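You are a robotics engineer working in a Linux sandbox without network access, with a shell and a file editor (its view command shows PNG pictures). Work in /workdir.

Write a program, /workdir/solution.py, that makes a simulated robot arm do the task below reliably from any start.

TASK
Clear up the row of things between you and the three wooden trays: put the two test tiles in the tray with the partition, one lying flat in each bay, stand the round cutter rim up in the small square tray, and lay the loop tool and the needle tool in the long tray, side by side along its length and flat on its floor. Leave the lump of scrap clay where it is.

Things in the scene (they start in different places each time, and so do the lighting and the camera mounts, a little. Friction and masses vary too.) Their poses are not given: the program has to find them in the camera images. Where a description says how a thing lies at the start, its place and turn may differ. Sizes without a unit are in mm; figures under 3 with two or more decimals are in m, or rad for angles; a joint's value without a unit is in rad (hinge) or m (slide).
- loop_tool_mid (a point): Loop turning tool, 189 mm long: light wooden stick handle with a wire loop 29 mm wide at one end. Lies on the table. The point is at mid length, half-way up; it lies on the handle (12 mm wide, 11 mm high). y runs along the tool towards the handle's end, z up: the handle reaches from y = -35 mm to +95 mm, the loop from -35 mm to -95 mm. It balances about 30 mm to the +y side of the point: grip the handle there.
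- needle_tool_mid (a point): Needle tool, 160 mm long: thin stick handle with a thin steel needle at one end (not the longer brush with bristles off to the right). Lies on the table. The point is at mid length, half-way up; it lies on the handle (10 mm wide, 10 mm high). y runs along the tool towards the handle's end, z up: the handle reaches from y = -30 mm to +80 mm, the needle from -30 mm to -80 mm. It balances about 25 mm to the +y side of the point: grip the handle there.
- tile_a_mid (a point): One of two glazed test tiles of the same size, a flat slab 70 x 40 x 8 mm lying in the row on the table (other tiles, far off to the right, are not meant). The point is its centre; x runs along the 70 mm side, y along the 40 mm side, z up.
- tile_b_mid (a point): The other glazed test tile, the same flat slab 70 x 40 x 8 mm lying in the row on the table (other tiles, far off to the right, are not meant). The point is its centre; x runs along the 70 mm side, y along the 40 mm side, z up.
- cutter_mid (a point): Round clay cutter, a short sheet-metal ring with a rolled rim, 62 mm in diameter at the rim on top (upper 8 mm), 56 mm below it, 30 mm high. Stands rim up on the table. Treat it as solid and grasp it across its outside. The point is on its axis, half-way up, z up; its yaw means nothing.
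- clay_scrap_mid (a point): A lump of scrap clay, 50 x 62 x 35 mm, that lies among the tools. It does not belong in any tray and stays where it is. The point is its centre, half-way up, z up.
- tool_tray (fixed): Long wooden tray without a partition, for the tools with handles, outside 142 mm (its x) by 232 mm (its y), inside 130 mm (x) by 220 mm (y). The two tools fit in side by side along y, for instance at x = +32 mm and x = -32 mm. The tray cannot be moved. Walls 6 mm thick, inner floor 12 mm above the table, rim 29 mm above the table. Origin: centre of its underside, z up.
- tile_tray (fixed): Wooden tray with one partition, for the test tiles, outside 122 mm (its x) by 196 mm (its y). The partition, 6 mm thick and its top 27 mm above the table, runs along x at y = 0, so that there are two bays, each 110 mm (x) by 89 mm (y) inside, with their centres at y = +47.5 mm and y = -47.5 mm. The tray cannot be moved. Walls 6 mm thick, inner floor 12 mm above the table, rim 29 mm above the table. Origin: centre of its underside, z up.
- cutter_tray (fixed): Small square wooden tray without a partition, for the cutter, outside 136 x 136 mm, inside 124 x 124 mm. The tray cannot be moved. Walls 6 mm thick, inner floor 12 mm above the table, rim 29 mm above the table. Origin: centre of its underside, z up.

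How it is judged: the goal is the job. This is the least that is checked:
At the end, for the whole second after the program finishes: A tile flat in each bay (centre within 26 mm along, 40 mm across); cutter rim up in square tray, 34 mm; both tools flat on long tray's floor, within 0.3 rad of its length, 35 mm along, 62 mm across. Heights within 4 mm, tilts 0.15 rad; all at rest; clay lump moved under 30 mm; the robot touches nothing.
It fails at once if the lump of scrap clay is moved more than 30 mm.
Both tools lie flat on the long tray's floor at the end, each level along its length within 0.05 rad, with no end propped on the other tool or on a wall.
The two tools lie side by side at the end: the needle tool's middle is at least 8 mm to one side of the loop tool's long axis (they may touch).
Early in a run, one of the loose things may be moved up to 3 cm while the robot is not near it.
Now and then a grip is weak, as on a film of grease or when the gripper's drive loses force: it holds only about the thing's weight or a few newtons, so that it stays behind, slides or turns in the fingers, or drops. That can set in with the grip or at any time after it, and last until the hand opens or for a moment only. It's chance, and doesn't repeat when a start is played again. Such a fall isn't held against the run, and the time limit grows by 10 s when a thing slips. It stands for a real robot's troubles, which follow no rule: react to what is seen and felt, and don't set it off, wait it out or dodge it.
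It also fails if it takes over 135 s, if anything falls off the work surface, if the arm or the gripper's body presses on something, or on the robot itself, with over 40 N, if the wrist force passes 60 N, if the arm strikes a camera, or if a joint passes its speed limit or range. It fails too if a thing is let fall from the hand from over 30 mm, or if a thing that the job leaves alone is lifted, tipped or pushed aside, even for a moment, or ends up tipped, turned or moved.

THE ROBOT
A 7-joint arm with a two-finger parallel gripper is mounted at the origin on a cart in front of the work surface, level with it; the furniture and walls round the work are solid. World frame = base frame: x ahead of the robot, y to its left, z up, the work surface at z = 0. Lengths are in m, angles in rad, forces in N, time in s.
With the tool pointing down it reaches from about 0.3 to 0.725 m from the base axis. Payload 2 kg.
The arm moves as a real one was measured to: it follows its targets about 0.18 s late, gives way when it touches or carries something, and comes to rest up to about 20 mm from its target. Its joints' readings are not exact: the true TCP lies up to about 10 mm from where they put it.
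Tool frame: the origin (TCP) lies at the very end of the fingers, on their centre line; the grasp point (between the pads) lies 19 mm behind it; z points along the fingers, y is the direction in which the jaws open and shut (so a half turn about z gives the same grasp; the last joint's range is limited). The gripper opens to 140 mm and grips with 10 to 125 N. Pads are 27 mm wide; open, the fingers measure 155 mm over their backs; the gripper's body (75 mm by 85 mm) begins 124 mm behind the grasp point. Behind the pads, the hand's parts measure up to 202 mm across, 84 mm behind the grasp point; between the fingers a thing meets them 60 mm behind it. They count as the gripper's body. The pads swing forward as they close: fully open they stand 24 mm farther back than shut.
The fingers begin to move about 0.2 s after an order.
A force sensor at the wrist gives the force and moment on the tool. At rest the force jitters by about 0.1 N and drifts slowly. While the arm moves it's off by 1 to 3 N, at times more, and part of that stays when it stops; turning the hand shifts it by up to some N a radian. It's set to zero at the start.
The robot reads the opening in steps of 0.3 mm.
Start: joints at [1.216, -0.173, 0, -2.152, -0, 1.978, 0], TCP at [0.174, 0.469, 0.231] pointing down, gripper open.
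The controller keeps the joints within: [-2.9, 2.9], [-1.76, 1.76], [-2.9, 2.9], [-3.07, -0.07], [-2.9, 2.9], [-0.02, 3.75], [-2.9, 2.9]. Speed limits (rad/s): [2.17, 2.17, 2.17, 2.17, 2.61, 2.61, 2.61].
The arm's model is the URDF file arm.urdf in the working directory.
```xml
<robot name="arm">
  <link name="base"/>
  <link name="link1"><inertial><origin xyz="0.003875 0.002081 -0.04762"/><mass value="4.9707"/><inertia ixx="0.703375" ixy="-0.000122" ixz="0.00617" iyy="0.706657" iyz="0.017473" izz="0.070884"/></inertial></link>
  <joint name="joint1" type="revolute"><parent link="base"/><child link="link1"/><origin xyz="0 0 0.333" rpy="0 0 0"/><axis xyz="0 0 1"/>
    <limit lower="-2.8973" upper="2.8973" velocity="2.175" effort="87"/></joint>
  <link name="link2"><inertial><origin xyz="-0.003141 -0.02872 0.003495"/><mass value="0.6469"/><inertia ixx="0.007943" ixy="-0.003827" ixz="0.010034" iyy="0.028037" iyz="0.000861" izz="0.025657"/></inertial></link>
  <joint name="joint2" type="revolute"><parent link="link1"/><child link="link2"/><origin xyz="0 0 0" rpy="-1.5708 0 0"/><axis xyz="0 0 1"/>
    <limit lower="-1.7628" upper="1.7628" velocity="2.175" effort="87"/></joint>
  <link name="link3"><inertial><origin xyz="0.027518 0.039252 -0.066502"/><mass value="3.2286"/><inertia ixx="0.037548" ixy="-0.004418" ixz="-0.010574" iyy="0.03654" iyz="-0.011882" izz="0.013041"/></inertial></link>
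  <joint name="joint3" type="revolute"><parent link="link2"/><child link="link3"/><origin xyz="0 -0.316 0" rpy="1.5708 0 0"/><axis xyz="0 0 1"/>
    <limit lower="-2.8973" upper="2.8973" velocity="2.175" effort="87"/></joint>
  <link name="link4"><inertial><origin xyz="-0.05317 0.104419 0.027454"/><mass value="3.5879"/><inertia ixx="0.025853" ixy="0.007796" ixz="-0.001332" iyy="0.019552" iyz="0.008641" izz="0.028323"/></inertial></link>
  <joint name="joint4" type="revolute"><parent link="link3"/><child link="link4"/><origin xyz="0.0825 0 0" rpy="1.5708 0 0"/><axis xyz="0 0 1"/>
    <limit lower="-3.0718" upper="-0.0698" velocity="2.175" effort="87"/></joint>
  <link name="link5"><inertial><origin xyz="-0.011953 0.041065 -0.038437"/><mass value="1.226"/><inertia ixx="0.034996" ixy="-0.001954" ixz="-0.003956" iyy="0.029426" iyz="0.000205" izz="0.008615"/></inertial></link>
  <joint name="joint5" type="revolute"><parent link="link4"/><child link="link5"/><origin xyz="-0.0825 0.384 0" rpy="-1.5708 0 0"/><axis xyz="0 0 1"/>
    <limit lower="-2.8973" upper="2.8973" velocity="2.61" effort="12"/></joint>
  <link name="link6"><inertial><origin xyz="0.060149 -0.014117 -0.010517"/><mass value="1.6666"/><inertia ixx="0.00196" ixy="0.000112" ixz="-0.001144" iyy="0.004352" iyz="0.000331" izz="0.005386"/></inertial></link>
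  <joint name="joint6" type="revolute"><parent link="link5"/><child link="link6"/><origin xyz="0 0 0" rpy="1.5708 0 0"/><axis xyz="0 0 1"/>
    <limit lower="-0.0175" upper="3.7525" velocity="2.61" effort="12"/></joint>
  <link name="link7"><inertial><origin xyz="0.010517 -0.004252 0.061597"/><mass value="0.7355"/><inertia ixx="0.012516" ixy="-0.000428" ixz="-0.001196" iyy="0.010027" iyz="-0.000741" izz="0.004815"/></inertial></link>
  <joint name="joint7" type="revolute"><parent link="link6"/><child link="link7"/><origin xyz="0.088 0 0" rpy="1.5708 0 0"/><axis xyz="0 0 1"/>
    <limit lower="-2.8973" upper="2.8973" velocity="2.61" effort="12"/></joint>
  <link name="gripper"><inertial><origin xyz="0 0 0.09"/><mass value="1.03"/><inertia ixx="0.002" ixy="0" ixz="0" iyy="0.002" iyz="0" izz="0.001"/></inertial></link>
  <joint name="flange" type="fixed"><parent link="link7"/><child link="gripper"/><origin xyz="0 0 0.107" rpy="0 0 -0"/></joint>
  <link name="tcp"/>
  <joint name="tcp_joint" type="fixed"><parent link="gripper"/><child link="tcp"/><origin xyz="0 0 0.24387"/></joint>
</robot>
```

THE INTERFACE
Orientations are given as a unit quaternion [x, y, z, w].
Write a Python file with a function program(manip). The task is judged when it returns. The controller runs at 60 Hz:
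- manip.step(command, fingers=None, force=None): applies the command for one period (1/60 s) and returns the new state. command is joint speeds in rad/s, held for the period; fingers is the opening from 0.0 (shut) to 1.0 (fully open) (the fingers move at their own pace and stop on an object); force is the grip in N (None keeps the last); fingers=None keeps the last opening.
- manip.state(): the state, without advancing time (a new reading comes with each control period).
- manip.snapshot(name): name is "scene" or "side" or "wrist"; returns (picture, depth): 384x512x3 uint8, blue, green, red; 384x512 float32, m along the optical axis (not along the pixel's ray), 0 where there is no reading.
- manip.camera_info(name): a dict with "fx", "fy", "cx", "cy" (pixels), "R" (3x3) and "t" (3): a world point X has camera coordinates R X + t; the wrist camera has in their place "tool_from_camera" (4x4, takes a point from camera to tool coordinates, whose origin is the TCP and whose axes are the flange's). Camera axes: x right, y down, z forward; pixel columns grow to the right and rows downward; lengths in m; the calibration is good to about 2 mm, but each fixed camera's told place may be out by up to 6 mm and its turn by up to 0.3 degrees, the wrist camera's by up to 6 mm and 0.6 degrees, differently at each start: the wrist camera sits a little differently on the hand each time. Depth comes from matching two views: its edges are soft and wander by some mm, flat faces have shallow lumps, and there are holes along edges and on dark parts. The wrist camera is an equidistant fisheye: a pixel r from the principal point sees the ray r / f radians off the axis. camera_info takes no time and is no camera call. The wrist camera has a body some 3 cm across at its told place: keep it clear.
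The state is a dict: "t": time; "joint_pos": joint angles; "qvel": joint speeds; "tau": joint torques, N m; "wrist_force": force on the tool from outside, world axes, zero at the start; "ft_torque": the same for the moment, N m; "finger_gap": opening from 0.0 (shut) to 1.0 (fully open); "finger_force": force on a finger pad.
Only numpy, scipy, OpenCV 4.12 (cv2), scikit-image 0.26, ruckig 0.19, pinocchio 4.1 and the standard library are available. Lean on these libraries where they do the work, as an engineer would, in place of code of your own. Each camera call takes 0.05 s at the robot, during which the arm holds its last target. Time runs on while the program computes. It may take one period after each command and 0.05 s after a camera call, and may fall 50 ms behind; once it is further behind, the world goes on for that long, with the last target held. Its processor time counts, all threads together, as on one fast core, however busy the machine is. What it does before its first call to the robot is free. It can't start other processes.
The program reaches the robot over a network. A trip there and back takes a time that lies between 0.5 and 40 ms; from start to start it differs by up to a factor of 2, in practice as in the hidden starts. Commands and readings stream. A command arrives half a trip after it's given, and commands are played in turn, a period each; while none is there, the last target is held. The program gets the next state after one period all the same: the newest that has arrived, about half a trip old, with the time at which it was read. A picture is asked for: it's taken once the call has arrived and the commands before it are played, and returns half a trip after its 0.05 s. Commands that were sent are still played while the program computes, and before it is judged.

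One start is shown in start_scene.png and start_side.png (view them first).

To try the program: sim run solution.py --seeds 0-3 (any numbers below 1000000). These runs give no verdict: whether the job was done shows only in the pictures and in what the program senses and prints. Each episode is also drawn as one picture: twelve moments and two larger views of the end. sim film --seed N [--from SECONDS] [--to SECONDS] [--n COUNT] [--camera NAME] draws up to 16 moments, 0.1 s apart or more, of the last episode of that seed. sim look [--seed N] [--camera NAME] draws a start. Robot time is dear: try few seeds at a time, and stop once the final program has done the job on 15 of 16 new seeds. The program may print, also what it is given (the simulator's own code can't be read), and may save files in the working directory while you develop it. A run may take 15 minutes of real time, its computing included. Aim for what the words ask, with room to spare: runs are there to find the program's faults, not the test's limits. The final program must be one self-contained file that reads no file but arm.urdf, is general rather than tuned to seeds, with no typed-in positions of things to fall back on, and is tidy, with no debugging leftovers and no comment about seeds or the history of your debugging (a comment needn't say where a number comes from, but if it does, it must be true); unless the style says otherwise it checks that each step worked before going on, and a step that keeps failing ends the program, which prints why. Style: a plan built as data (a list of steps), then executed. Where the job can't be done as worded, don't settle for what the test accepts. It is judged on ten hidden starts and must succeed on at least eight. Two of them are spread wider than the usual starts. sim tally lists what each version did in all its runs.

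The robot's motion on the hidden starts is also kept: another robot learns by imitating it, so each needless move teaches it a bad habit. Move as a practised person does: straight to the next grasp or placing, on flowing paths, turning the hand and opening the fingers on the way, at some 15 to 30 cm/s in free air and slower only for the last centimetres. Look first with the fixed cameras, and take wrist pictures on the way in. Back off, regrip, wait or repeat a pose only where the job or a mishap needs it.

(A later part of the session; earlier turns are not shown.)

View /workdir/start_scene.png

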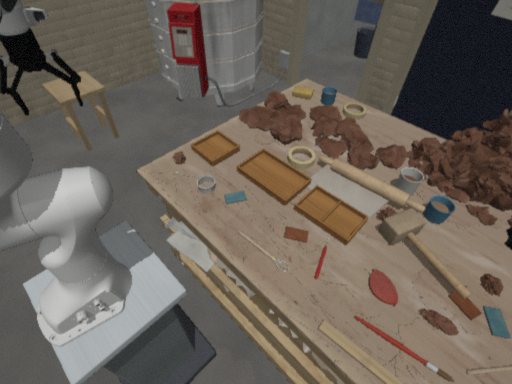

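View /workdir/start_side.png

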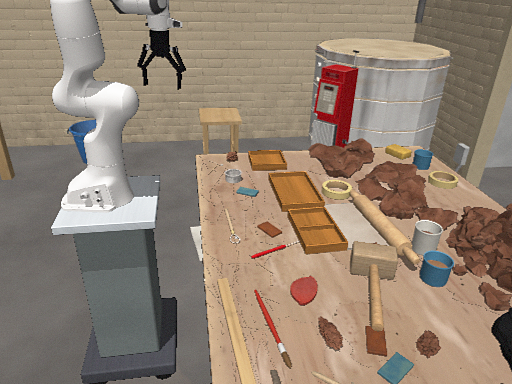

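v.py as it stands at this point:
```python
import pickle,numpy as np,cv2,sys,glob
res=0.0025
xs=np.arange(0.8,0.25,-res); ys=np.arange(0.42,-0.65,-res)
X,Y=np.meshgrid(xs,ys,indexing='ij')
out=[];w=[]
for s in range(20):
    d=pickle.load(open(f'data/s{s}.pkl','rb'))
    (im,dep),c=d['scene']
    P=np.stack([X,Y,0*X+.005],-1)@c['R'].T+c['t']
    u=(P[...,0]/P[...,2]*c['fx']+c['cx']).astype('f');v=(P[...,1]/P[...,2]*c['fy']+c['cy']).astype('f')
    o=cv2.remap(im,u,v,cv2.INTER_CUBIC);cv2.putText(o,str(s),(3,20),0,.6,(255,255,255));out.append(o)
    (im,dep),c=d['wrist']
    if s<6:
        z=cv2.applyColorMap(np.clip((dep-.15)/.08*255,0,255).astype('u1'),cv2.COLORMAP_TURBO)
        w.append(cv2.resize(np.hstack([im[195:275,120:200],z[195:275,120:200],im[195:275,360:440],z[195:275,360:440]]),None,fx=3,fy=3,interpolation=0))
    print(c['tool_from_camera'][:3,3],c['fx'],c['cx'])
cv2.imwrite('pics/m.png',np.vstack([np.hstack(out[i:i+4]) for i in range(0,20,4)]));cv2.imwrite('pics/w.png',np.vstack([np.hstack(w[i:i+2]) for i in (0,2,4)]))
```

```bash
cd /workdir; cat > solution.py <<'E'
"""Clear two tiles, a cutter and two tools from a potter's bench into their trays.

The scene camera gives a first map of the bench. From it a plan is built, a list
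of steps, which is then executed. Wrist pictures taken on the way correct every
grasp and placing; a step that fails puts its thing's steps back into the plan.

Lengths are in m. A flat pose is (x, y, yaw). A loose thing's own x axis runs
along its length, and a tool's pose is that of the middle of its handle.
"""
import itertools
from collections import Counter, namedtuple
from dataclasses import dataclass

import cv2
import numpy as np
import pinocchio as pin
import ruckig
from scipy.interpolate import CubicHermiteSpline
from scipy.ndimage import map_coordinates

DT = 1 / 60
MAX_TRIES = 5

FULL_GAP = 0.140
PAD_WIDTH, PAD_THICKNESS, PAD_SWING = 0.027, 0.0075, 0.024
GRIP_FORCE = 25.0
TOUCH_FORCE, CRASH_FORCE = 7.0, 25.0

TRAY_FLOOR, TRAY_RIM, TRAY_WALL = 0.012, 0.029, 0.006
TRAVEL_HEIGHT = 0.068       # of the fingertips
CLEAR_HEIGHT = 0.030        # from here up, a rising hand may set off sideways
LOOKOUT_HEIGHT = 0.15
REACH = (0.29, 0.76)

CELL = 0.002                # the maps' grid: rows run along x, columns along y
GRID_ORIGIN = np.array([0.20, -0.62])
GRID_SHAPE = (320, 570)


class StepFailed(Exception):
    """A step did not have its intended effect."""


# ---------------------------------------------------------------- geometry

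def rotation(yaw):
    return np.array([[np.cos(yaw), -np.sin(yaw)], [np.sin(yaw), np.cos(yaw)]])


def to_world(pose, points):
    return np.asarray(points) @ rotation(pose[2]).T + pose[:2]


def to_local(pose, points):
    return (np.asarray(points) - pose[:2]) @ rotation(pose[2])


def compose(pose, local):
    return np.r_[to_world(pose, local[:2]), pose[2] + local[2]]


def relative(pose, other):
    return np.r_[to_local(pose, other[:2]), other[2] - pose[2]]


def wrap(angle, period=np.pi):
    return (angle + period / 2) % period - period / 2


def lattice(xs, ys):
    return np.stack(np.meshgrid(xs, ys, indexing="ij"), -1)


def span(low, high, step=CELL):
    return np.linspace(low, high, int(round((high - low) / step)) + 1)


def box_distance(points, size):
    """Signed distance to a centred rectangle (square-cornered outside)."""
    return np.maximum(abs(points[..., 0]) - size[0] / 2, abs(points[..., 1]) - size[1] / 2)


def sample(grid, points, fill=0.0):
    index = np.moveaxis((points - GRID_ORIGIN) / CELL, -1, 0)
    return map_coordinates(grid, index, order=0, cval=fill)


def soft(value, width):
    return np.clip(value / width, -1, 1)


def nearest_hand_yaw(yaw, xy, current):
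    """Of the half turns of a grasp, the nearest that suits the last joint."""
    bearing = np.arctan2(xy[1], xy[0])
    options = bearing + wrap(yaw - bearing) + np.pi * np.array([-1, 0, 1])
    twist = abs(options - bearing)
    return options[np.argmin(abs(options - current) + 0.3 * twist + 10 * (twist > 2.5))]


def tip_setback(gap):
    """How far the fingertips stand behind the TCP at an opening."""
    return PAD_SWING * (gap / FULL_GAP) ** 2.3


GRID_POINTS = (GRID_ORIGIN + CELL * lattice(*map(np.arange, GRID_SHAPE))).astype(np.float32)


# ---------------------------------------------------------------- the things

class Template:
    """A shape seen from above: positive on it, negative on a band beside it."""

    def __init__(self, distance, radius, band):
        cells = 2 * int((radius + band) / CELL / 2 + 2)
        axis = CELL * np.arange(-cells, cells + 1)
        d = distance(lattice(axis, axis))
        inside = np.clip(0.5 - d / CELL, 0, 1)
        beside = np.clip(0.5 - (d - band) / CELL, 0, 1) - inside
        self.kernel = (inside / inside.sum() - beside / beside.sum()).astype(np.float32) / 2

    def turned(self, yaw, stride=1):
        size = len(self.kernel)
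        warp = cv2.getRotationMatrix2D((size // 2, size // 2), float(np.degrees(yaw)), 1)
        return shrink(cv2.warpAffine(self.kernel, warp, (size, size)), stride) * stride ** 2


def shrink(grid, stride):
    return grid if stride == 1 else cv2.pyrDown(grid)


class Tray:
    def __init__(self, name, size, partition=False):
        self.name, self.size, self.partition = name, np.array(size), partition
        self.template = Template(lambda p: self.wall_distance(p) - 0.001, np.hypot(*size) / 2, 0.012)
        self.pose = None

    def wall_distance(self, points):
        d = abs(box_distance(points, self.size - TRAY_WALL)) - TRAY_WALL / 2
        return np.minimum(d, box_distance(points, (self.size[0], TRAY_WALL))) if self.partition else d


# A place in a tray: a flat pose, and how far from it (x, y) a thing may end up.
Slot = namedtuple("Slot", "tray pose slack")


@dataclass(eq=False)
class Thing:
    name: str
    kind: str               # "tile", "tool" or "ring"
    size: tuple             # length, width, height (of a tool: its handle's)
    colour: object          # (red, yellow) tint against the table -> positive if it fits
    wire: tuple = (0, 0)    # length and width of a tool's wire end
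    pose: np.ndarray = None
    top: np.ndarray = None  # its upper face: height at the middle, slopes along x and y
    wire_vote: float = 0.0  # positive when the wire is at the +x end
    slot: Slot = None

    def __post_init__(self):
        length, width, _ = self.size
        if self.kind == "ring":
            angles = np.linspace(0, 2 * np.pi, 24, endpoint=False)
            self.probes = 0.029 * np.c_[np.cos(angles), np.sin(angles)]
            self.template = Template(lambda p: abs(np.linalg.norm(p, axis=-1) - 0.029) - 0.004, 0.033, 0.010)
        else:
            across = [0] if self.kind == "tool" else [-0.013, 0, 0.013]
            self.probes = lattice(span(0.008 - length / 2, length / 2 - 0.008, 0.006), across).reshape(-1, 2)
            self.template = Template(lambda p: box_distance(p, self.size), np.hypot(length, width) / 2, 0.009)

    @property
    def middle(self):
        """The middle of the whole thing, wire included, in its own frame."""
        return np.array([np.sign(self.wire_vote) * self.wire[0] / 2, 0, 0])

    def top_at(self, local):
        return self.top[0] + np.asarray(local) @ self.top[1:]

    def is_placed(self):
        tray, slot_pose, slack = self.slot
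        error = relative(tray.pose, compose(self.pose, self.middle)) - slot_pose
        highest = self.top_at(self.probes).max() - TRAY_FLOOR - self.size[2]
        askew = self.kind == "tool" and abs(wrap(error[2])) > 0.2
        return bool(np.all(abs(error[:2]) < slack)) and highest < 0.005 and not askew


def make_trays():
    return [Tray("tile tray", (0.122, 0.196), partition=True),
            Tray("tool tray", (0.142, 0.232)),
            Tray("cutter tray", (0.136, 0.136))]


def make_things():
    least = lambda *margins: np.minimum.reduce(margins)
    return [
        Thing("blue tile", "tile", (0.070, 0.040, 0.008), lambda r, y: -0.17 - r),
        Thing("brown tile", "tile", (0.070, 0.040, 0.008),
              lambda r, y: least(r - 0.13, y - 0.03, r - y - 0.02, 0.48 - r + y)),
        Thing("loop tool", "tool", (0.130, 0.012, 0.011),
              lambda r, y: least(0.17 - abs(r), y + 0.10, 0.25 - y), wire=(0.060, 0.029)),
        Thing("needle tool", "tool", (0.110, 0.010, 0.010), lambda r, y: r - y - 0.33, wire=(0.050, 0.002)),
        Thing("cutter", "ring", (0.062, 0.062, 0.030), lambda r, y: least(-0.02 - y, r + 0.28, 0.12 - r)),
    ]


def slot_choices(trays):
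    """Every way to share out the places, in the order of make_things()."""
    tile_tray, tool_tray, cutter_tray = trays
    bays = [Slot(tile_tray, np.array([0, y, 0]), (0.025, 0.021)) for y in (-0.0475, 0.0475)]
    lanes = [Slot(tool_tray, np.array([x, 0, np.pi / 2]), (0.022, 0.022)) for x in (-0.030, 0.030)]
    stand = Slot(cutter_tray, np.zeros(3), (0.020, 0.020))
    return [(*b, *l, stand) for b in itertools.permutations(bays) for l in itertools.permutations(lanes)]


# ---------------------------------------------------------------- seeing

def tint(picture):
    """Log red/green and green/blue ratios, which shadows leave nearly unchanged."""
    blue, green, red = cv2.split(cv2.log(picture.astype(np.float32) + 4))
    return red - green, green - blue


class View:
    """A picture turned into maps of height and tint, levelled on the table."""

    def __init__(self, points, picture, valid, pivot):
        red, yellow = (channel[valid] for channel in tint(picture))
        x, y, z = (points[..., axis][valid] - np.float32(pivot[axis]) for axis in range(3))
        z += pivot[2]
        every = slice(None, None, max(1, len(z) // 4000))
        plane, table_tint = self._fit_table(*(v[every] for v in (x, y, z, red, yellow)), pivot)
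        self.table_z = float(plane[0])
        drop = z - np.float32(pivot[2])
        z = z - plane[0] - plane[1] * x - plane[2] * y
        row = np.rint((x + plane[1] * drop + (pivot[0] - GRID_ORIGIN[0])) / CELL).astype(np.int32)
        col = np.rint((y + plane[2] * drop + (pivot[1] - GRID_ORIGIN[1])) / CELL).astype(np.int32)
        keep = (row >= 0) & (row < GRID_SHAPE[0]) & (col >= 0) & (col < GRID_SHAPE[1]) & (z > -0.012) & (z < 0.16)
        cell = (row * GRID_SHAPE[1] + col)[keep]

        def total(weights):
            return np.bincount(cell, weights, np.prod(GRID_SHAPE)).reshape(GRID_SHAPE).astype(np.float32)

        count = total(None)
        self.seen = (count > 0).astype(np.float32)
        self.height, self.red, self.yellow = (
            total(v[keep]) / np.maximum(count, 1) for v in (z, red - table_tint[0], yellow - table_tint[1]))

    @staticmethod
    def _fit_table(x, y, z, red, yellow, pivot):
        near = (abs(z) < 0.03) & (np.hypot(x, y) < 0.42) & (yellow < 0.33) & (x + pivot[0] < 0.72)
        if near.sum() < 50:
            raise StepFailed("the table is not in view")
        table_tint = np.median(red[near]), np.median(yellow[near])
        near &= (abs(red - table_tint[0]) < 0.08) & (abs(yellow - table_tint[1]) < 0.06)
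        basis, z = np.c_[np.ones_like(x), x, y][near], z[near]
        inlier = np.ones(len(z), bool)
        for _ in range(6):
            plane = np.linalg.lstsq(basis[inlier], z[inlier], rcond=None)[0]
            miss = abs(basis @ plane - z)
            inlier = miss < 3 * np.median(miss[inlier]) + 0.0003
        return plane, table_tint

    def rim_evidence(self):
        return np.minimum(soft(self.height - 0.018, 0.004), soft(self.yellow - 0.10, 0.05)) * self.seen

    def evidence(self, thing, support, rise):
        """+1 where a cell looks like the thing, -1 where it does not, 0 if unseen."""
        rise = 0.010 if thing.kind == "ring" else rise
        raised = soft(self.height - support - rise, 0.002)
        raised[(support == TRAY_RIM) & (raised < 0) & (self.height > TRAY_FLOOR + rise)] = 0
        return np.minimum(raised, soft(thing.colour(self.red, self.yellow), 0.05)) * self.seen

    def upper_face(self, thing, evidence):
        peaks = cv2.dilate(np.where(evidence > 0, self.height, np.float32(0)), np.ones((3, 3), np.uint8))
        heights = sample(peaks, to_world(thing.pose, thing.probes))
        good = heights > 0
        if good.sum() < 3:
            return thing.top
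        basis = np.c_[np.ones(len(heights)), thing.probes]
        flatness = np.array([[0, 0.02, 0], [0, 0, 0.02]])
        for _ in range(2):
            face = np.linalg.lstsq(np.r_[basis[good], flatness], np.r_[heights[good], 0, 0], rcond=None)[0]
            miss = abs(basis @ face - heights)
            good &= miss < 3 * np.median(miss[good]) + 0.0005
        return face

    def wire_vote(self, tool):
        """Compare the two ends of a handle for a thin, steel-grey ridge beyond them."""
        half, vote = tool.size[0] / 2, 0.0
        reach = tool.wire[1] / 2 + 0.003
        across = span(-reach - 0.004, reach + 0.004)
        for end in (-1, 1):
            points = to_world(tool.pose, lattice(end * span(half + 0.008, half + tool.wire[0] - 0.008), across))
            seen = sample(self.seen, points) > 0
            rows = seen.mean(1) > 0.7
            if not rows.any():
                continue
            ridges = []
            for grid, sign, step in ((self.height, 1, 0.0016), (self.yellow, -1, 0.05)):
                values = np.where(seen, sign * sample(grid, points), np.nan)[rows]
                ridges.append((values - np.nanmedian(values, 1, keepdims=True)) / step)
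            strength = np.nan_to_num(np.sqrt(np.maximum(ridges[0], 0) * np.maximum(ridges[1], 0)))
            vote += end * np.sum((strength[:, abs(across) <= reach].max(1) > 1) - 0.35) / len(rows)
        return vote


def match(evidence, template, centre, radius, yaws, stride=1):
    """Best pose of a template within a radius of a point, and its score (1 at best)."""
    cells = len(template.kernel) // 2 + 2 * int(radius / CELL / 2 + 1)
    row, col = np.rint((np.asarray(centre[:2]) - GRID_ORIGIN) / CELL).astype(int)
    shift = np.float32([[1, 0, cells - col], [0, 1, cells - row]])
    window = shrink(cv2.warpAffine(evidence, shift, (2 * cells + 1,) * 2, flags=cv2.INTER_NEAREST), stride)
    scores = np.array([cv2.matchTemplate(window, template.turned(yaw, stride), cv2.TM_CCORR) for yaw in yaws])
    best = np.unravel_index(np.argmax(scores), scores.shape)
    peak = np.array(best, float)
    for axis, index in enumerate(best):
        if 0 < index < scores.shape[axis] - 1:
            before, at, after = np.moveaxis(scores, axis, -1)[best[:axis] + best[axis + 1:]][index - 1:index + 2]
            peak[axis] += 0.5 * (after - before) / max(2 * at - before - after, 1e-9)
    xy = GRID_ORIGIN + CELL * (np.array([row, col]) + stride * (peak[1:] - scores.shape[1] // 2))
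    return np.r_[xy, np.interp(peak[0], np.arange(len(yaws)), yaws)], float(scores[best])


def find(evidence, template, guess, radius, turn):
    """Coarse, then fine search round a guessed pose."""
    if turn > 0.1:
        yaws = guess[2] + span(-turn, turn, 0.1)
        guess, _ = match(evidence, template, guess, radius, yaws, stride=2)
        radius, turn = 0.008, 0.08
    return match(evidence, template, guess, radius, guess[2] + span(-turn, turn, 0.04))


class WristCamera:
    def __init__(self, manip):
        self.info = manip.camera_info("wrist")
        self.mount = np.array(self.info["tool_from_camera"], float)
        rows, cols = np.mgrid[:384, :512]
        x, y = (cols - self.info["cx"]) / self.info["fx"], (rows - self.info["cy"]) / self.info["fy"]
        angle = np.maximum(np.hypot(x, y), 1e-9)
        stretch = np.tan(angle) / angle
        self.rays = np.dstack([x * stretch, y * stretch, np.ones_like(x)]).astype(np.float32)

    def calibrate(self, picture):
        """Correct the camera's place on the hand from the outline of the open fingertips."""
        grey = picture.mean(2)
        mount = self.mount.copy()

        def edge(start, end):
            line = np.linspace(start, end, 100)
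            p = (line - mount[:3, 3]) @ mount[:3, :3]
            off_axis = np.hypot(p[:, 0], p[:, 1])
            scale = np.arctan2(off_axis, p[:, 2]) / off_axis
            shade = map_coordinates(grey, [self.info["cy"] + self.info["fy"] * scale * p[:, 1],
                                           self.info["cx"] + self.info["fx"] * scale * p[:, 0]], order=1)
            level = (np.median(shade[:10]) + shade.min()) / 2
            i = max(1, np.argmax(shade < level))
            return line[i - 1] + (line[i] - line[i - 1]) * (shade[i - 1] - level) / (shade[i - 1] - shade[i] + 1e-9)

        side, half, tip = -PAD_WIDTH / 2, FULL_GAP / 2, -PAD_SWING
        for _ in range(3):
            faces = [np.median([edge([x, s * (half - 0.014), tip], [x, s * (half + 0.014), tip])[1]
                                for x in span(-0.006, 0.006)]) for s in (-1, 1)]
            scale = FULL_GAP / (faces[1] - faces[0])
            mount[:3, 3] = [side, 0, tip] + scale * (mount[:3, 3] - [side, np.mean(faces), tip])
            mount[0, 3] += side - np.mean([edge([2 * side, s * (half + y), tip], [0, s * (half + y), tip])[0]
                                           for s in (-1, 1) for y in (0.002, 0.003, 0.004)])
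        if np.linalg.norm(mount[:3, 3] - self.mount[:3, 3]) < 0.013:
            self.mount = mount

    def view(self, picture, depth, tcp):
        camera = tcp @ self.mount
        points = cv2.transform(self.rays * depth[..., None], camera[:3].astype(np.float32))
        dark = cv2.cvtColor(picture, cv2.COLOR_BGR2GRAY) < 62
        hand = (dark & (depth < 0.24)) | ((depth > 0) & (depth < 0.16))
        hand = cv2.morphologyEx(hand.astype(np.uint8), cv2.MORPH_OPEN, np.ones((2, 2), np.uint8))
        valid = (depth > 0) & (cv2.dilate(hand, np.ones((7, 7), np.uint8)) == 0)
        return View(points, picture, valid, tcp[:3, 3])


def scene_view(manip):
    """The fixed camera's view, its pixels subdivided to fill the maps' cells."""
    info = manip.camera_info("scene")
    picture, depth = manip.snapshot("scene")
    turn, shift = np.array(info["R"]), np.array(info["t"])
    rows, cols = np.mgrid[:depth.shape[0], :depth.shape[1]]
    rays = np.dstack([(cols - info["cx"]) / info["fx"], (rows - info["cy"]) / info["fy"], np.ones(depth.shape)])
    points = ((rays * depth[..., None] - shift) @ turn).astype(np.float32)
    low = np.r_[GRID_ORIGIN, -0.03]
    high = np.r_[GRID_POINTS[-1, -1], 0.16]
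    valid = cv2.inRange(points, low, high) * (depth > 0)
    left, top, width, height = cv2.boundingRect(valid)

    def enlarge(image):
        return cv2.resize(image[top:top + height, left:left + width], None, fx=3, fy=3)

    centre = np.r_[GRID_POINTS.mean((0, 1)), 0]
    return View(enlarge(points), enlarge(picture), enlarge(valid) == 255, centre)


class Bench:
    """What is known of the trays and the loose things."""

    def __init__(self):
        self.trays, self.things = make_trays(), make_things()
        self.skyline = None

    def support(self):
        """Height map of the bare table and trays, the walls a little widened."""
        heights = np.zeros(GRID_SHAPE, np.float32)
        for tray in self.trays:
            row, col = np.rint((tray.pose[:2] - GRID_ORIGIN) / CELL).astype(int)
            area = np.s_[max(row - 75, 0):row + 75, max(col - 75, 0):col + 75]
            local = to_local(tray.pose, GRID_POINTS[area])
            heights[area][box_distance(local, tray.size) < 0] = TRAY_FLOOR
            heights[area][tray.wall_distance(local) < 0.005] = TRAY_RIM
        return heights

    def survey(self, view):
        rims = view.rim_evidence()
        for tray in self.trays:
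            tray.pose, score = find(rims, tray.template, np.r_[GRID_POINTS.mean((0, 1)), 0], 0.45, np.pi / 2)
            if score < 0.3:
                raise StepFailed(f"the {tray.name} is not to be seen")
            rims[box_distance(to_local(tray.pose, GRID_POINTS), tray.size) < 0] = -1
        self.skyline = cv2.dilate(view.height, np.ones((11, 11), np.uint8))
        support = self.support()
        for thing in self.things:
            if not self.find_in_scene(view, thing, support, in_row=True):
                raise StepFailed(f"the {thing.name} is not to be seen")

    def find_in_scene(self, view, thing, support, in_row=False):
        evidence = view.evidence(thing, support, rise=0.002)
        distance = np.linalg.norm(GRID_POINTS, axis=-1)
        if in_row:
            back = max(tray.pose[0] for tray in self.trays)
            evidence[(support > 0) | (GRID_POINTS[..., 0] > back) | (view.height > thing.size[2] + 0.010)] = -1
        evidence[distance > REACH[1]] = np.minimum(evidence[distance > REACH[1]], 0)
        turn = 0 if thing.kind == "ring" else np.pi / 2
        pose, score = find(evidence, thing.template, np.r_[GRID_POINTS.mean((0, 1)), 0], 0.48, turn)
        if score < 0.25:
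            return False
        thing.pose, thing.top, thing.wire_vote = pose, np.array([thing.size[2], 0, 0]), 0.0
        return True

    def update_trays(self, view, near):
        rims = view.rim_evidence()
        for tray in self.trays:
            if box_distance(to_local(tray.pose, near[:2]), tray.size) < 0.09:
                pose, score = find(rims, tray.template, tray.pose, 0.024, 0.04)
                if score > 0.45:
                    tray.pose = pose

    def locate(self, view, thing, guess, radius, turn, least_score):
        evidence = view.evidence(thing, self.support(), rise=0.0035)
        pose, score = find(evidence, thing.template, guess, radius, 0 if thing.kind == "ring" else turn)
        if score < least_score:
            return False
        thing.pose = pose
        thing.top = view.upper_face(thing, evidence)
        if thing.kind == "tool":
            thing.wire_vote += view.wire_vote(thing)
        return True

    def height_to_pass(self, start, end, overhang):
        """A travel height that clears the fixed clutter on a straight way."""
        way = np.linspace(start, end, 16)
        points = np.array([to_world(pose, lattice(span(-overhang, overhang, 0.01), [0])) for pose in way])
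        return max(TRAVEL_HEIGHT, float(sample(self.skyline, points).max()) + 0.02)


# ---------------------------------------------------------------- moving

class Course:
    """A jerk-limited motion in time whose goal can be changed under way."""

    def __init__(self, position):
        self.goal = np.array(position, float)
        self.planner = ruckig.Ruckig(len(self.goal))
        self.trajectory, self.start, self.end = None, 0.0, 0.0

    def at(self, t):
        if t >= self.end:
            return np.array([self.goal, 0 * self.goal, 0 * self.goal])
        return np.array(self.trajectory.at_time(max(t - self.start, 0.0)))

    def aim(self, t, goal, limits):
        """Head for a goal; with no goal, stop as soon as the limits allow."""
        order = ruckig.InputParameter(len(self.goal))
        order.current_position, order.current_velocity, order.current_acceleration = self.at(t).tolist()
        order.max_velocity, order.max_acceleration, order.max_jerk = np.asarray(limits).tolist()
        order.synchronization = ruckig.Synchronization.Phase
        if goal is None:
            order.control_interface = ruckig.ControlInterface.Velocity
        else:
            order.target_position = list(goal)
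        self.trajectory = ruckig.Trajectory(len(self.goal))
        self.planner.calculate(order, self.trajectory)
        self.start, self.end = t, t + self.trajectory.duration
        self.goal = np.array(self.trajectory.at_time(self.trajectory.duration)[0])


class Arm:
    """Keeps the hand pointing down on two courses: across the table, and in height."""

    ACROSS = np.array([0.28, 0.8, 4.0])     # speed, acceleration, jerk
    TURN = np.array([1.4, 3.5, 18.0])
    UP = np.array([0.20, 0.9, 6.0])
    DOWN = np.array([0.15, 0.45, 2.5])
    JOINTS = [0, 1, 3, 4, 5, 6]             # the third joint stays at zero
    SPEED_LIMIT = 0.85 * np.array([2.17] * 4 + [2.61] * 3)
    # The target leads the wanted path, to make up for the arm's lag, inertia and friction.
    LAG = np.array([0.155, 0.21, 0.2, 0.21, 0.2, 0.19, 0.165])
    INERTIA = np.array([0.012, 0.02, 0, 0.016, 0, 0.01, 0.008])
    FRICTION = np.array([0.008, 0.014, 0, 0.02, 0, 0.016, 0.02])
    GAIN, INTEGRAL_GAIN = 1.0, 4.0

    def __init__(self, manip, model):
        self.manip, self.model, self.data = manip, model, model.createData()
        self.frame = model.getFrameId("tcp")
        self.state = manip.state()
        self.path_q = np.array(self.state["joint_pos"], float)
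        self.target_q = self.path_q.copy()
        self.trim = np.zeros(7)
        self.now = self.state["t"]
        self.across, self.vertical = Course(self.pose), Course([self.tcp()[2, 3]])
        self.table_z = 0.0                  # the table's height by the joints' readings
        self.opening = FULL_GAP
        self.pressing = False
        self.rest_force = np.array(self.state["wrist_force"])

    def tcp(self, q=None):
        pin.framesForwardKinematics(self.model, self.data, np.asarray(self.state["joint_pos"] if q is None else q))
        return self.data.oMf[self.frame].homogeneous.copy()

    def flat_pose(self, q):
        tcp = self.tcp(q)
        about = q[0] - q[6]
        return np.r_[tcp[:2, 3], about + wrap(np.arctan2(tcp[1, 0], tcp[0, 0]) - about, 2 * np.pi)]

    @property
    def pose(self):
        return self.flat_pose(self.state["joint_pos"])

    @property
    def height(self):
        return self.tcp()[2, 3] - self.table_z

    @property
    def gap(self):
        return self.state["finger_gap"] * FULL_GAP

    @property
    def load(self):
        return self.state["wrist_force"] - self.rest_force

    @property
    def time_to_go(self):
        return self.across.end - self.now

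    def zero_load(self):
        self.rest_force = np.array(self.state["wrist_force"])

    def go(self, pose):
        if not REACH[0] - 0.03 < np.hypot(*pose[:2]) < REACH[1] + 0.02:
            raise StepFailed("the place is out of reach")
        position, speed, _ = self.across.at(self.now)
        heading = abs(pose[:2] - position[:2]) + abs(speed[:2]) * 0.5 + 1e-6
        share = np.maximum(heading / np.linalg.norm(heading), 0.6)
        self.across.aim(self.now, pose, np.c_[np.outer(self.ACROSS, share), self.TURN])

    def go_height(self, height, within=0.0):
        """Rise or sink to a height above the table, taking about `within` s if that is longer."""
        z = height + self.table_z
        way = z - self.vertical.at(self.now)[0, 0]
        limits = (self.UP if way > 0 else self.DOWN).copy()
        if within > 0:
            limits[0] = np.clip(abs(way) / within, 0.05, limits[0])
        self.vertical.aim(self.now, [z], limits[:, None])

    def brake(self):
        self.across.aim(self.now, None, 1.5 * np.c_[self.ACROSS, self.ACROSS, self.TURN])

    def stop_sinking(self):
        self.vertical = Course([self.tcp()[2, 3]])

    def _to_joints(self, q, motions):
        jacobian = pin.computeFrameJacobian(self.model, self.data, q, self.frame, pin.LOCAL_WORLD_ALIGNED)
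        joints = np.zeros((len(motions), 7))
        joints[:, self.JOINTS] = np.linalg.solve(jacobian[:, self.JOINTS], np.transpose(motions)).T
        return joints

    def _error(self, q, t):
        (x, y, yaw), (z,) = self.across.at(t)[0], self.vertical.at(t)[0]
        tcp = self.tcp(q)
        wanted = pin.rpy.rpyToMatrix(np.pi, 0.0, yaw)
        return np.r_[[x, y, z] - tcp[:3, 3], pin.log3(wanted @ tcp[:3, :3].T)]

    def step(self):
        """One control period. Time lost to a picture is made up over the next few."""
        advance = DT + np.clip(self.state["t"] - self.now, 0, DT)
        error = self._error(self.state["joint_pos"], self.now)
        if self.state["t"] - self.now > DT:
            error *= 0.3
        self.now += advance
        self.path_q += self._to_joints(self.path_q, [self._error(self.path_q, self.now)])[0]
        rates = [np.r_[flat[:2], z, 0, 0, flat[2]]
                 for flat, z in zip(self.across.at(self.now)[1:], self.vertical.at(self.now)[1:])]
        speed, acceleration, miss = self._to_joints(self.path_q, [*rates, error])
        if not self.pressing:
            self.trim = np.clip(self.trim + self.INTEGRAL_GAIN * DT * np.clip(miss, -0.01, 0.01), -0.04, 0.04)
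        wanted = (self.path_q + self.LAG * speed + self.INERTIA * acceleration
                  + self.FRICTION * np.tanh(speed / 0.04) + self.GAIN * miss + self.trim)
        command = np.clip(0.6 * (wanted - self.target_q) / DT + 0.4 * speed, -self.SPEED_LIMIT, self.SPEED_LIMIT)
        self.target_q += command * DT
        self.state = self.manip.step(command, self.opening / FULL_GAP, GRIP_FORCE)

    def snapshot(self):
        """A wrist picture, and the joint angles at the moment it was taken."""
        before = self.state
        picture, depth = self.manip.snapshot("wrist")
        self.state = after = self.manip.state()
        motion = CubicHermiteSpline([before["t"], max(after["t"], before["t"] + 1e-3)],
                                    [before["joint_pos"], after["joint_pos"]], [before["qvel"], after["qvel"]])
        return picture, depth, motion(max(after["t"] - 0.05, before["t"]))


# ---------------------------------------------------------------- grasps

# The hand's flat pose in the thing's frame, the fingertips' height, the width gripped and the opening.
Grasp = namedtuple("Grasp", "local height width opening")


def grasp_options(thing):
    """(cost, local pose, width) for each way to take hold of a thing."""
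    length, width, _ = thing.size
    if thing.kind == "ring":
        return [(0, np.array([0, 0, turn]), width) for turn in np.arange(12) * np.pi / 12]
    shifts = (0, -0.009, 0.009, -0.018, 0.018) + ((-0.03, 0.03) if thing.kind == "tool" else ())
    options = [(abs(shift) * 50, np.array([shift, 0, 0]), width) for shift in shifts]
    if thing.kind == "tile":
        options.append((1.2, np.array([0, 0, np.pi / 2]), length))
    return options


def finger_zone(width, opening, margin):
    """Points, in the hand's flat frame, that the fingers cover as they come down and close."""
    out = span(width / 2 + 0.006, opening / 2 + PAD_THICKNESS + margin)
    return lattice(span(-PAD_WIDTH / 2 - margin, PAD_WIDTH / 2 + margin), np.r_[-out, out]).reshape(-1, 2)


def choose_grasp(thing, heights, hand_yaw):
    """The most central grasp, with the least turn, at which the fingers have room."""
    depth = 0.022 if thing.kind == "ring" else thing.size[2] - 0.001
    ranked = []
    for cost, local, width in grasp_options(thing):
        hand = compose(thing.pose, local)
        contacts = to_world(local, [[0, -width / 2], [0, width / 2]])
        top = thing.top_at(contacts).min()
        for room in (0.011, 0.006):
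            opening = width + 2 * room
            floor, around = (np.sort(sample(heights, to_world(hand, finger_zone(width, opening, margin))))[-6]
                             for margin in (0.002, 0.006))
            height = max(top - depth, floor - 0.0005, 0.001)
            shallow = max(0.0, height - (top - depth) - 0.001) / depth
            total = (cost + 0.5 * abs(wrap(hand[2] - hand_yaw)) + 0.5 * (room < 0.01)
                     + 8 * min(shallow, 2) + 0.6 * (around > height + 0.003))
            ranked.append((total, Grasp(local, height, width, opening)))
    return min(ranked, key=lambda entry: entry[0])[1]


# ---------------------------------------------------------------- the steps

class Job:
    """The actions of which a plan is made. Each raises StepFailed if it did not work."""

    def __init__(self, manip):
        self.bench = Bench()
        model = pin.buildModelFromUrdf("arm.urdf")
        self.manip, self.camera, self.arm = manip, WristCamera(manip), Arm(manip, model)
        self.grasp = None       # the grasp being made or held
        self.held = None        # the held thing's flat pose in the hand's frame
        self.underhang = 0.0    # how far the fingertips are above the held thing's underside

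    def survey(self):
        self.camera.calibrate(self.manip.snapshot("wrist")[0])
        self.bench.survey(scene_view(self.manip))
        self.arm.state = self.manip.state()

    def look(self):
        picture, depth, q = self.arm.snapshot()
        view = self.camera.view(picture, depth, self.arm.tcp(q))
        hand = self.arm.flat_pose(q)
        self.arm.table_z = view.table_z
        self.bench.update_trays(view, hand)
        return view, hand

    def run_until(self, done, timeout=8.0):
        arm = self.arm
        deadline = arm.now + timeout
        while not done() and arm.now < deadline:
            arm.step()
            if self.held is not None and arm.gap < self.grasp.width - max(0.006, 0.3 * self.grasp.width):
                self.held = None
                raise StepFailed("it slipped out of the fingers")
            if np.linalg.norm(arm.load) > CRASH_FORCE and arm.vertical.at(arm.now)[1, 0] <= 0:
                arm.stop_sinking()
                raise StepFailed("the hand ran into something")

    def set_off(self, pose, height):
        """Rise clear of the things, then start across towards a pose."""
        arm = self.arm
        arm.pressing = False
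        if arm.height < height:
            arm.go_height(height)
            self.run_until(lambda: arm.height > CLEAR_HEIGHT, 1.5)
        arm.go(pose)
        if arm.height >= height:
            arm.go_height(height, within=arm.time_to_go - 0.5)

    def sink(self, height):
        """Come down to a height, or until the hand meets something."""
        arm = self.arm
        self.run_until(lambda: arm.time_to_go < 0.35)
        arm.zero_load()
        arm.go_height(height)
        goal = arm.vertical.goal[0] - arm.table_z

        def touching():
            return arm.load[2] > TOUCH_FORCE

        self.run_until(lambda: touching() or arm.now > arm.vertical.end - 0.1)
        self.run_until(lambda: touching() or (arm.height < goal + 0.0015 and arm.time_to_go < 0
                                              and np.linalg.norm(arm.pose[:2] - arm.across.goal[:2]) < 0.003), 0.8)
        if touching():
            arm.stop_sinking()
            arm.pressing = True
        return arm.height - goal

    def aim_grasp(self, thing, heights, hand_yaw):
        self.grasp = choose_grasp(thing, heights, hand_yaw)
        self.arm.opening = self.grasp.opening
        hand = compose(thing.pose, self.grasp.local)
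        return np.r_[hand[:2], nearest_hand_yaw(hand[2], hand, hand_yaw)]

    def reach(self, thing):
        """Go to the thing, finding it in wrist pictures on the way in."""
        arm = self.arm
        heights, opening = self.bench.support(), arm.opening
        goal = self.aim_grasp(thing, heights, arm.pose[2])
        arm.opening, opening = opening, arm.opening
        self.set_off(goal, max(self.bench.height_to_pass(arm.pose, goal, 0.04), thing.top[0] + 0.035))
        arm.opening = opening
        heights[:] = 0
        moments = [0.8, 0.3] if arm.time_to_go > 0.9 else [0.3]
        for attempt in range(len(moments) + 2):
            last = attempt >= len(moments) - 1
            self.run_until(lambda: arm.time_to_go < moments[min(attempt, len(moments) - 1)])
            view, hand = self.look()
            heights = np.where(view.seen > 0, view.height, heights)
            if not self.bench.locate(view, thing, thing.pose, 0.05, 0.6, 0.35 if last else 0.55):
                if last:
                    break
                continue
            goal = self.aim_grasp(thing, heights, goal[2])
            arm.go(goal)
            if last and np.linalg.norm(goal[:2] - hand[:2]) < 0.06:
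                return
        raise StepFailed("it is not where it was last seen")

    def take(self, thing):
        """Come down round the thing and close the fingers on it."""
        arm, grasp = self.arm, self.grasp
        short = self.sink(grasp.height - tip_setback(grasp.width))
        if short > max(0.005, thing.size[2] / 3):
            raise StepFailed("the fingers landed on something")
        arm.opening = 0.0
        self.run_until(lambda: arm.gap < grasp.opening - 0.003, 0.6)
        gaps = []

        def shut():
            gaps.append(arm.gap)
            return len(gaps) > 5 and gaps[-6] - gaps[-1] < 0.0005

        self.run_until(shut, 1.0)
        if not grasp.width - max(0.005, 0.2 * grasp.width) < arm.gap < grasp.width + 0.008:
            raise StepFailed(f"the fingers closed to {arm.gap * 1000:.0f} mm")
        self.held = relative(grasp.local, np.zeros(3))
        self.held[2] = thing.pose[2] - arm.pose[2]
        self.held[:2] = to_local(arm.pose, thing.pose[:2]) * [1, 0]
        underside = thing.top_at(grasp.local[:2]) - thing.size[2]
        self.underhang = max(arm.height + tip_setback(grasp.width) - underside, 0.001)

    def placing_pose(self, thing, hand_yaw):
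        """The hand's flat pose that puts the held thing into its slot."""
        slot = compose(thing.slot.tray.pose, thing.slot.pose)
        middle = compose(self.held, thing.middle)
        if thing.kind == "ring":
            yaw = np.arctan2(slot[1], slot[0])
            yaw += np.clip(hand_yaw - yaw, -1.8, 1.8)
        else:
            yaw = nearest_hand_yaw(slot[2] - middle[2], slot, hand_yaw)
        return np.r_[slot[:2] - rotation(yaw) @ middle[:2], yaw]

    def carry(self, thing):
        """Lift the thing and take it over its slot, checking on the way how it sits in the hand."""
        arm = self.arm
        goal = self.placing_pose(thing, arm.pose[2])
        height = self.bench.height_to_pass(arm.pose, goal, thing.size[0] / 2 + thing.wire[0])
        self.set_off(goal, height + self.underhang)
        for moment in [0.8, 0.3] if arm.time_to_go > 1.1 else [0.3]:
            self.run_until(lambda: arm.time_to_go < moment)
            view, hand = self.look()
            if self.bench.locate(view, thing, compose(hand, self.held), 0.03, 0.08, 0.2):
                self.held = relative(hand, thing.pose)
            goal = self.placing_pose(thing, goal[2])
            arm.go(goal)

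    def put(self, thing):
        """Set the thing on the tray's floor and let go."""
        arm = self.arm
        short = self.sink(TRAY_FLOOR + self.underhang - tip_setback(self.grasp.width))
        if short > 0.022:
            raise StepFailed("something is in the way in the tray")
        thing.pose, self.held = compose(arm.pose, self.held), None
        self.let_go()

    def let_go(self):
        arm = self.arm
        arm.opening = min(arm.gap + 0.016, FULL_GAP)
        self.run_until(lambda: arm.gap > arm.opening - 0.010, 1.0)

    def check(self, thing):
        """On the way up, see that the thing lies as it should."""
        arm = self.arm
        arm.pressing = False
        arm.go_height(TRAVEL_HEIGHT + 0.01)
        self.run_until(lambda: arm.height > thing.size[2] + TRAY_FLOOR + 0.018, 1.5)
        view, _ = self.look()
        if not (self.bench.locate(view, thing, thing.pose, 0.02, 0.2, 0.2) and thing.is_placed()):
            raise StepFailed("it does not lie properly in its tray")

    def search(self, thing):
        """After a mishap: rise with the hand empty and find the thing again."""
        arm = self.arm
        lost_at = arm.pose if self.held is not None or arm.gap < 0.003 else thing.pose
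        arm.brake()
        if self.held is not None:
            self.sink(self.underhang)
            self.held = None
        self.let_go()
        arm.opening = max(arm.opening, thing.size[1] + 0.022)
        arm.pressing = False
        for height, back in ((TRAVEL_HEIGHT + 0.02, None), (LOOKOUT_HEIGHT, 0.10)):
            arm.go_height(height)
            if back:
                self.run_until(lambda: arm.height > CLEAR_HEIGHT)
                lookout = compose(np.r_[lost_at[:2], arm.pose[2]], np.array([back, 0, 0]))
                distance = np.hypot(*lookout[:2])
                lookout[:2] *= np.clip(distance, REACH[0] + 0.03, REACH[1] - 0.05) / distance
                arm.go(lookout)
            self.run_until(lambda: arm.now > max(arm.vertical.end, arm.across.end) - 0.15)
            view, _ = self.look()
            thing.wire_vote = 0.0
            if self.bench.locate(view, thing, lost_at, 0.20 if back else 0.12, np.pi / 2, 0.35 if back else 0.45):
                return
        arm.go_height(LOOKOUT_HEIGHT + 0.08)
        arm.go(np.array([0.25, 0.42, 1.0]))
        self.run_until(lambda: arm.time_to_go < 0)
        if not self.bench.find_in_scene(scene_view(self.manip), thing, self.bench.support()):
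            raise StepFailed("it is nowhere to be seen")

    def withdraw(self, _):
        arm = self.arm
        arm.go_height(LOOKOUT_HEIGHT - 0.04)
        self.run_until(lambda: arm.now > arm.vertical.end + 0.1)


# ---------------------------------------------------------------- the plan

Step = namedtuple("Step", "action thing")


def steps_for(thing):
    return [Step(action, thing) for action in (Job.reach, Job.take, Job.carry, Job.put, Job.check)]


def crowds(other, thing):
    """Whether one thing lies where the fingers would come down round another."""
    width = thing.size[1]
    zone = to_local(other.pose, to_world(thing.pose, finger_zone(width, width + 0.022, 0.004)))
    return thing.kind != "ring" and other is not thing and box_distance(zone, other.size).min() < 0


def build_plan(bench, start):
    """Give each thing a slot and order the things for the shortest way, crowded ones last."""
    things = bench.things
    count = len(things)
    crowded = np.array([[crowds(other, thing) for other in things] for thing in things])
    picks = np.array([thing.pose[:2] for thing in things])
    orders = np.array(list(itertools.permutations(range(count))))
    penalty = sum(0.3 * crowded[orders[:, i], orders[:, j]] for i, j in itertools.combinations(range(count), 2))
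    choices = []
    for slots in slot_choices(bench.trays):
        places = np.array([to_world(slot.tray.pose, slot.pose[:2]) for slot in slots])
        way = np.stack([picks[orders], places[orders]], 2).reshape(len(orders), -1, 2)
        cost = (np.linalg.norm(np.diff(way, axis=1), axis=2).sum(1)
                + np.linalg.norm(way[:, 0] - start[:2], axis=1) + penalty)
        choices.append((cost.min(), orders[cost.argmin()], slots))
    _, order, slots = min(choices, key=lambda choice: choice[0])
    for thing, slot in zip(things, slots):
        thing.slot = slot
    return [step for index in order for step in steps_for(things[index])] + [Step(Job.withdraw, None)]


def execute(job, plan):
    failures = Counter()
    while plan:
        (action, thing), plan = plan[0], plan[1:]
        try:
            action(job, thing)
        except StepFailed as reason:
            if thing is None:
                raise
            print(f"{job.arm.now:.1f} s, {action.__name__} {thing.name}: {reason}")
            failures[thing] += 1
            if failures[thing] >= MAX_TRIES:
                raise StepFailed(f"the {thing.name} failed {MAX_TRIES} times, last because {reason}")
            plan = [Step(Job.search, thing)] + steps_for(thing) + [s for s in plan if s.thing is not thing]


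def program(manip):
    job = Job(manip)
    try:
        job.survey()
        execute(job, build_plan(job.bench, job.arm.pose))
        print("Done: everything was seen lying in its tray.")
    except StepFailed as reason:
        print(f"Stopped: {reason}")
E
cat > t_scene.py <<'E'
import pickle,numpy as np,cv2,time,sys,solution as S
cv2.setNumThreads(1)
class Fake:
    def __init__(s,d):s.d=d
    def camera_info(s,n):return s.d[n][1]
    def snapshot(s,n):return s.d[n][0]
sc=[];f0=S.find
def f(*a):
    r=f0(*a);sc.append(round(r[1],2));return r
S.find=f
out=[]
for s in range(20):
    m=Fake(pickle.load(open(f'data/s{s}.pkl','rb')));b=S.Bench();sc.clear();t=time.process_time();v=S.scene_view(m);t1=time.process_time()
    try:b.survey(v)
    except S.StepFailed as e:print(e)
    print(s,sc,round(t1-t,2),round(time.process_time()-t1,2),round(float(b.skyline[230:280,50:130].max()),3))
    o=cv2.applyColorMap(np.clip((v.height+.008)/.045*255,0,255).astype('u1'),cv2.COLORMAP_TURBO);o[v.seen==0]=0
    for i,x in enumerate(b.trays+b.things):
        if x.pose is None:continue
        P=S.to_world(x.pose,np.array([[1,1],[1,-1],[-1,-1],[-1,1]])*np.array(x.size[:2])/2)
        cv2.polylines(o,[np.rint(((P-S.GRID_ORIGIN)/S.CELL)[:,::-1]).astype('i4')],True,[(255,255,255),(0,0,0),(255,0,255)][i%3])
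    out.append(o[::-1,::-1][30:290,50:])
cv2.imwrite('pics/m.png',np.vstack([np.hstack(out[i:i+4]) for i in range(0,20,4)]))
E
OMP_NUM_THREADS=1 python t_scene.py
```

View /workdir/pics/m.png

```text
Traceback (most recent call last):
  File "/workdir/t_scene.py", line 13, in <module>
    m=Fake(pickle.load(open(f'data/s{s}.pkl','rb')));b=S.Bench();sc.clear();t=time.process_time();v=S.scene_view(m);t1=time.process_time()
                                                                                                    ~~~~~~~~~~~~^^^
  File "/workdir/solution.py", line 388, in scene_view
    valid = cv2.inRange(points, low, high) * (depth > 0)
            ~~~~~~~~~~~^^^^^^^^^^^^^^^^^^^
cv2.error: OpenCV(4.12.0) /io/opencv/modules/core/src/arithm.cpp:2092: error: (-215:Assertion failed) lb.type() == ub.type() in function 'inRange'
```

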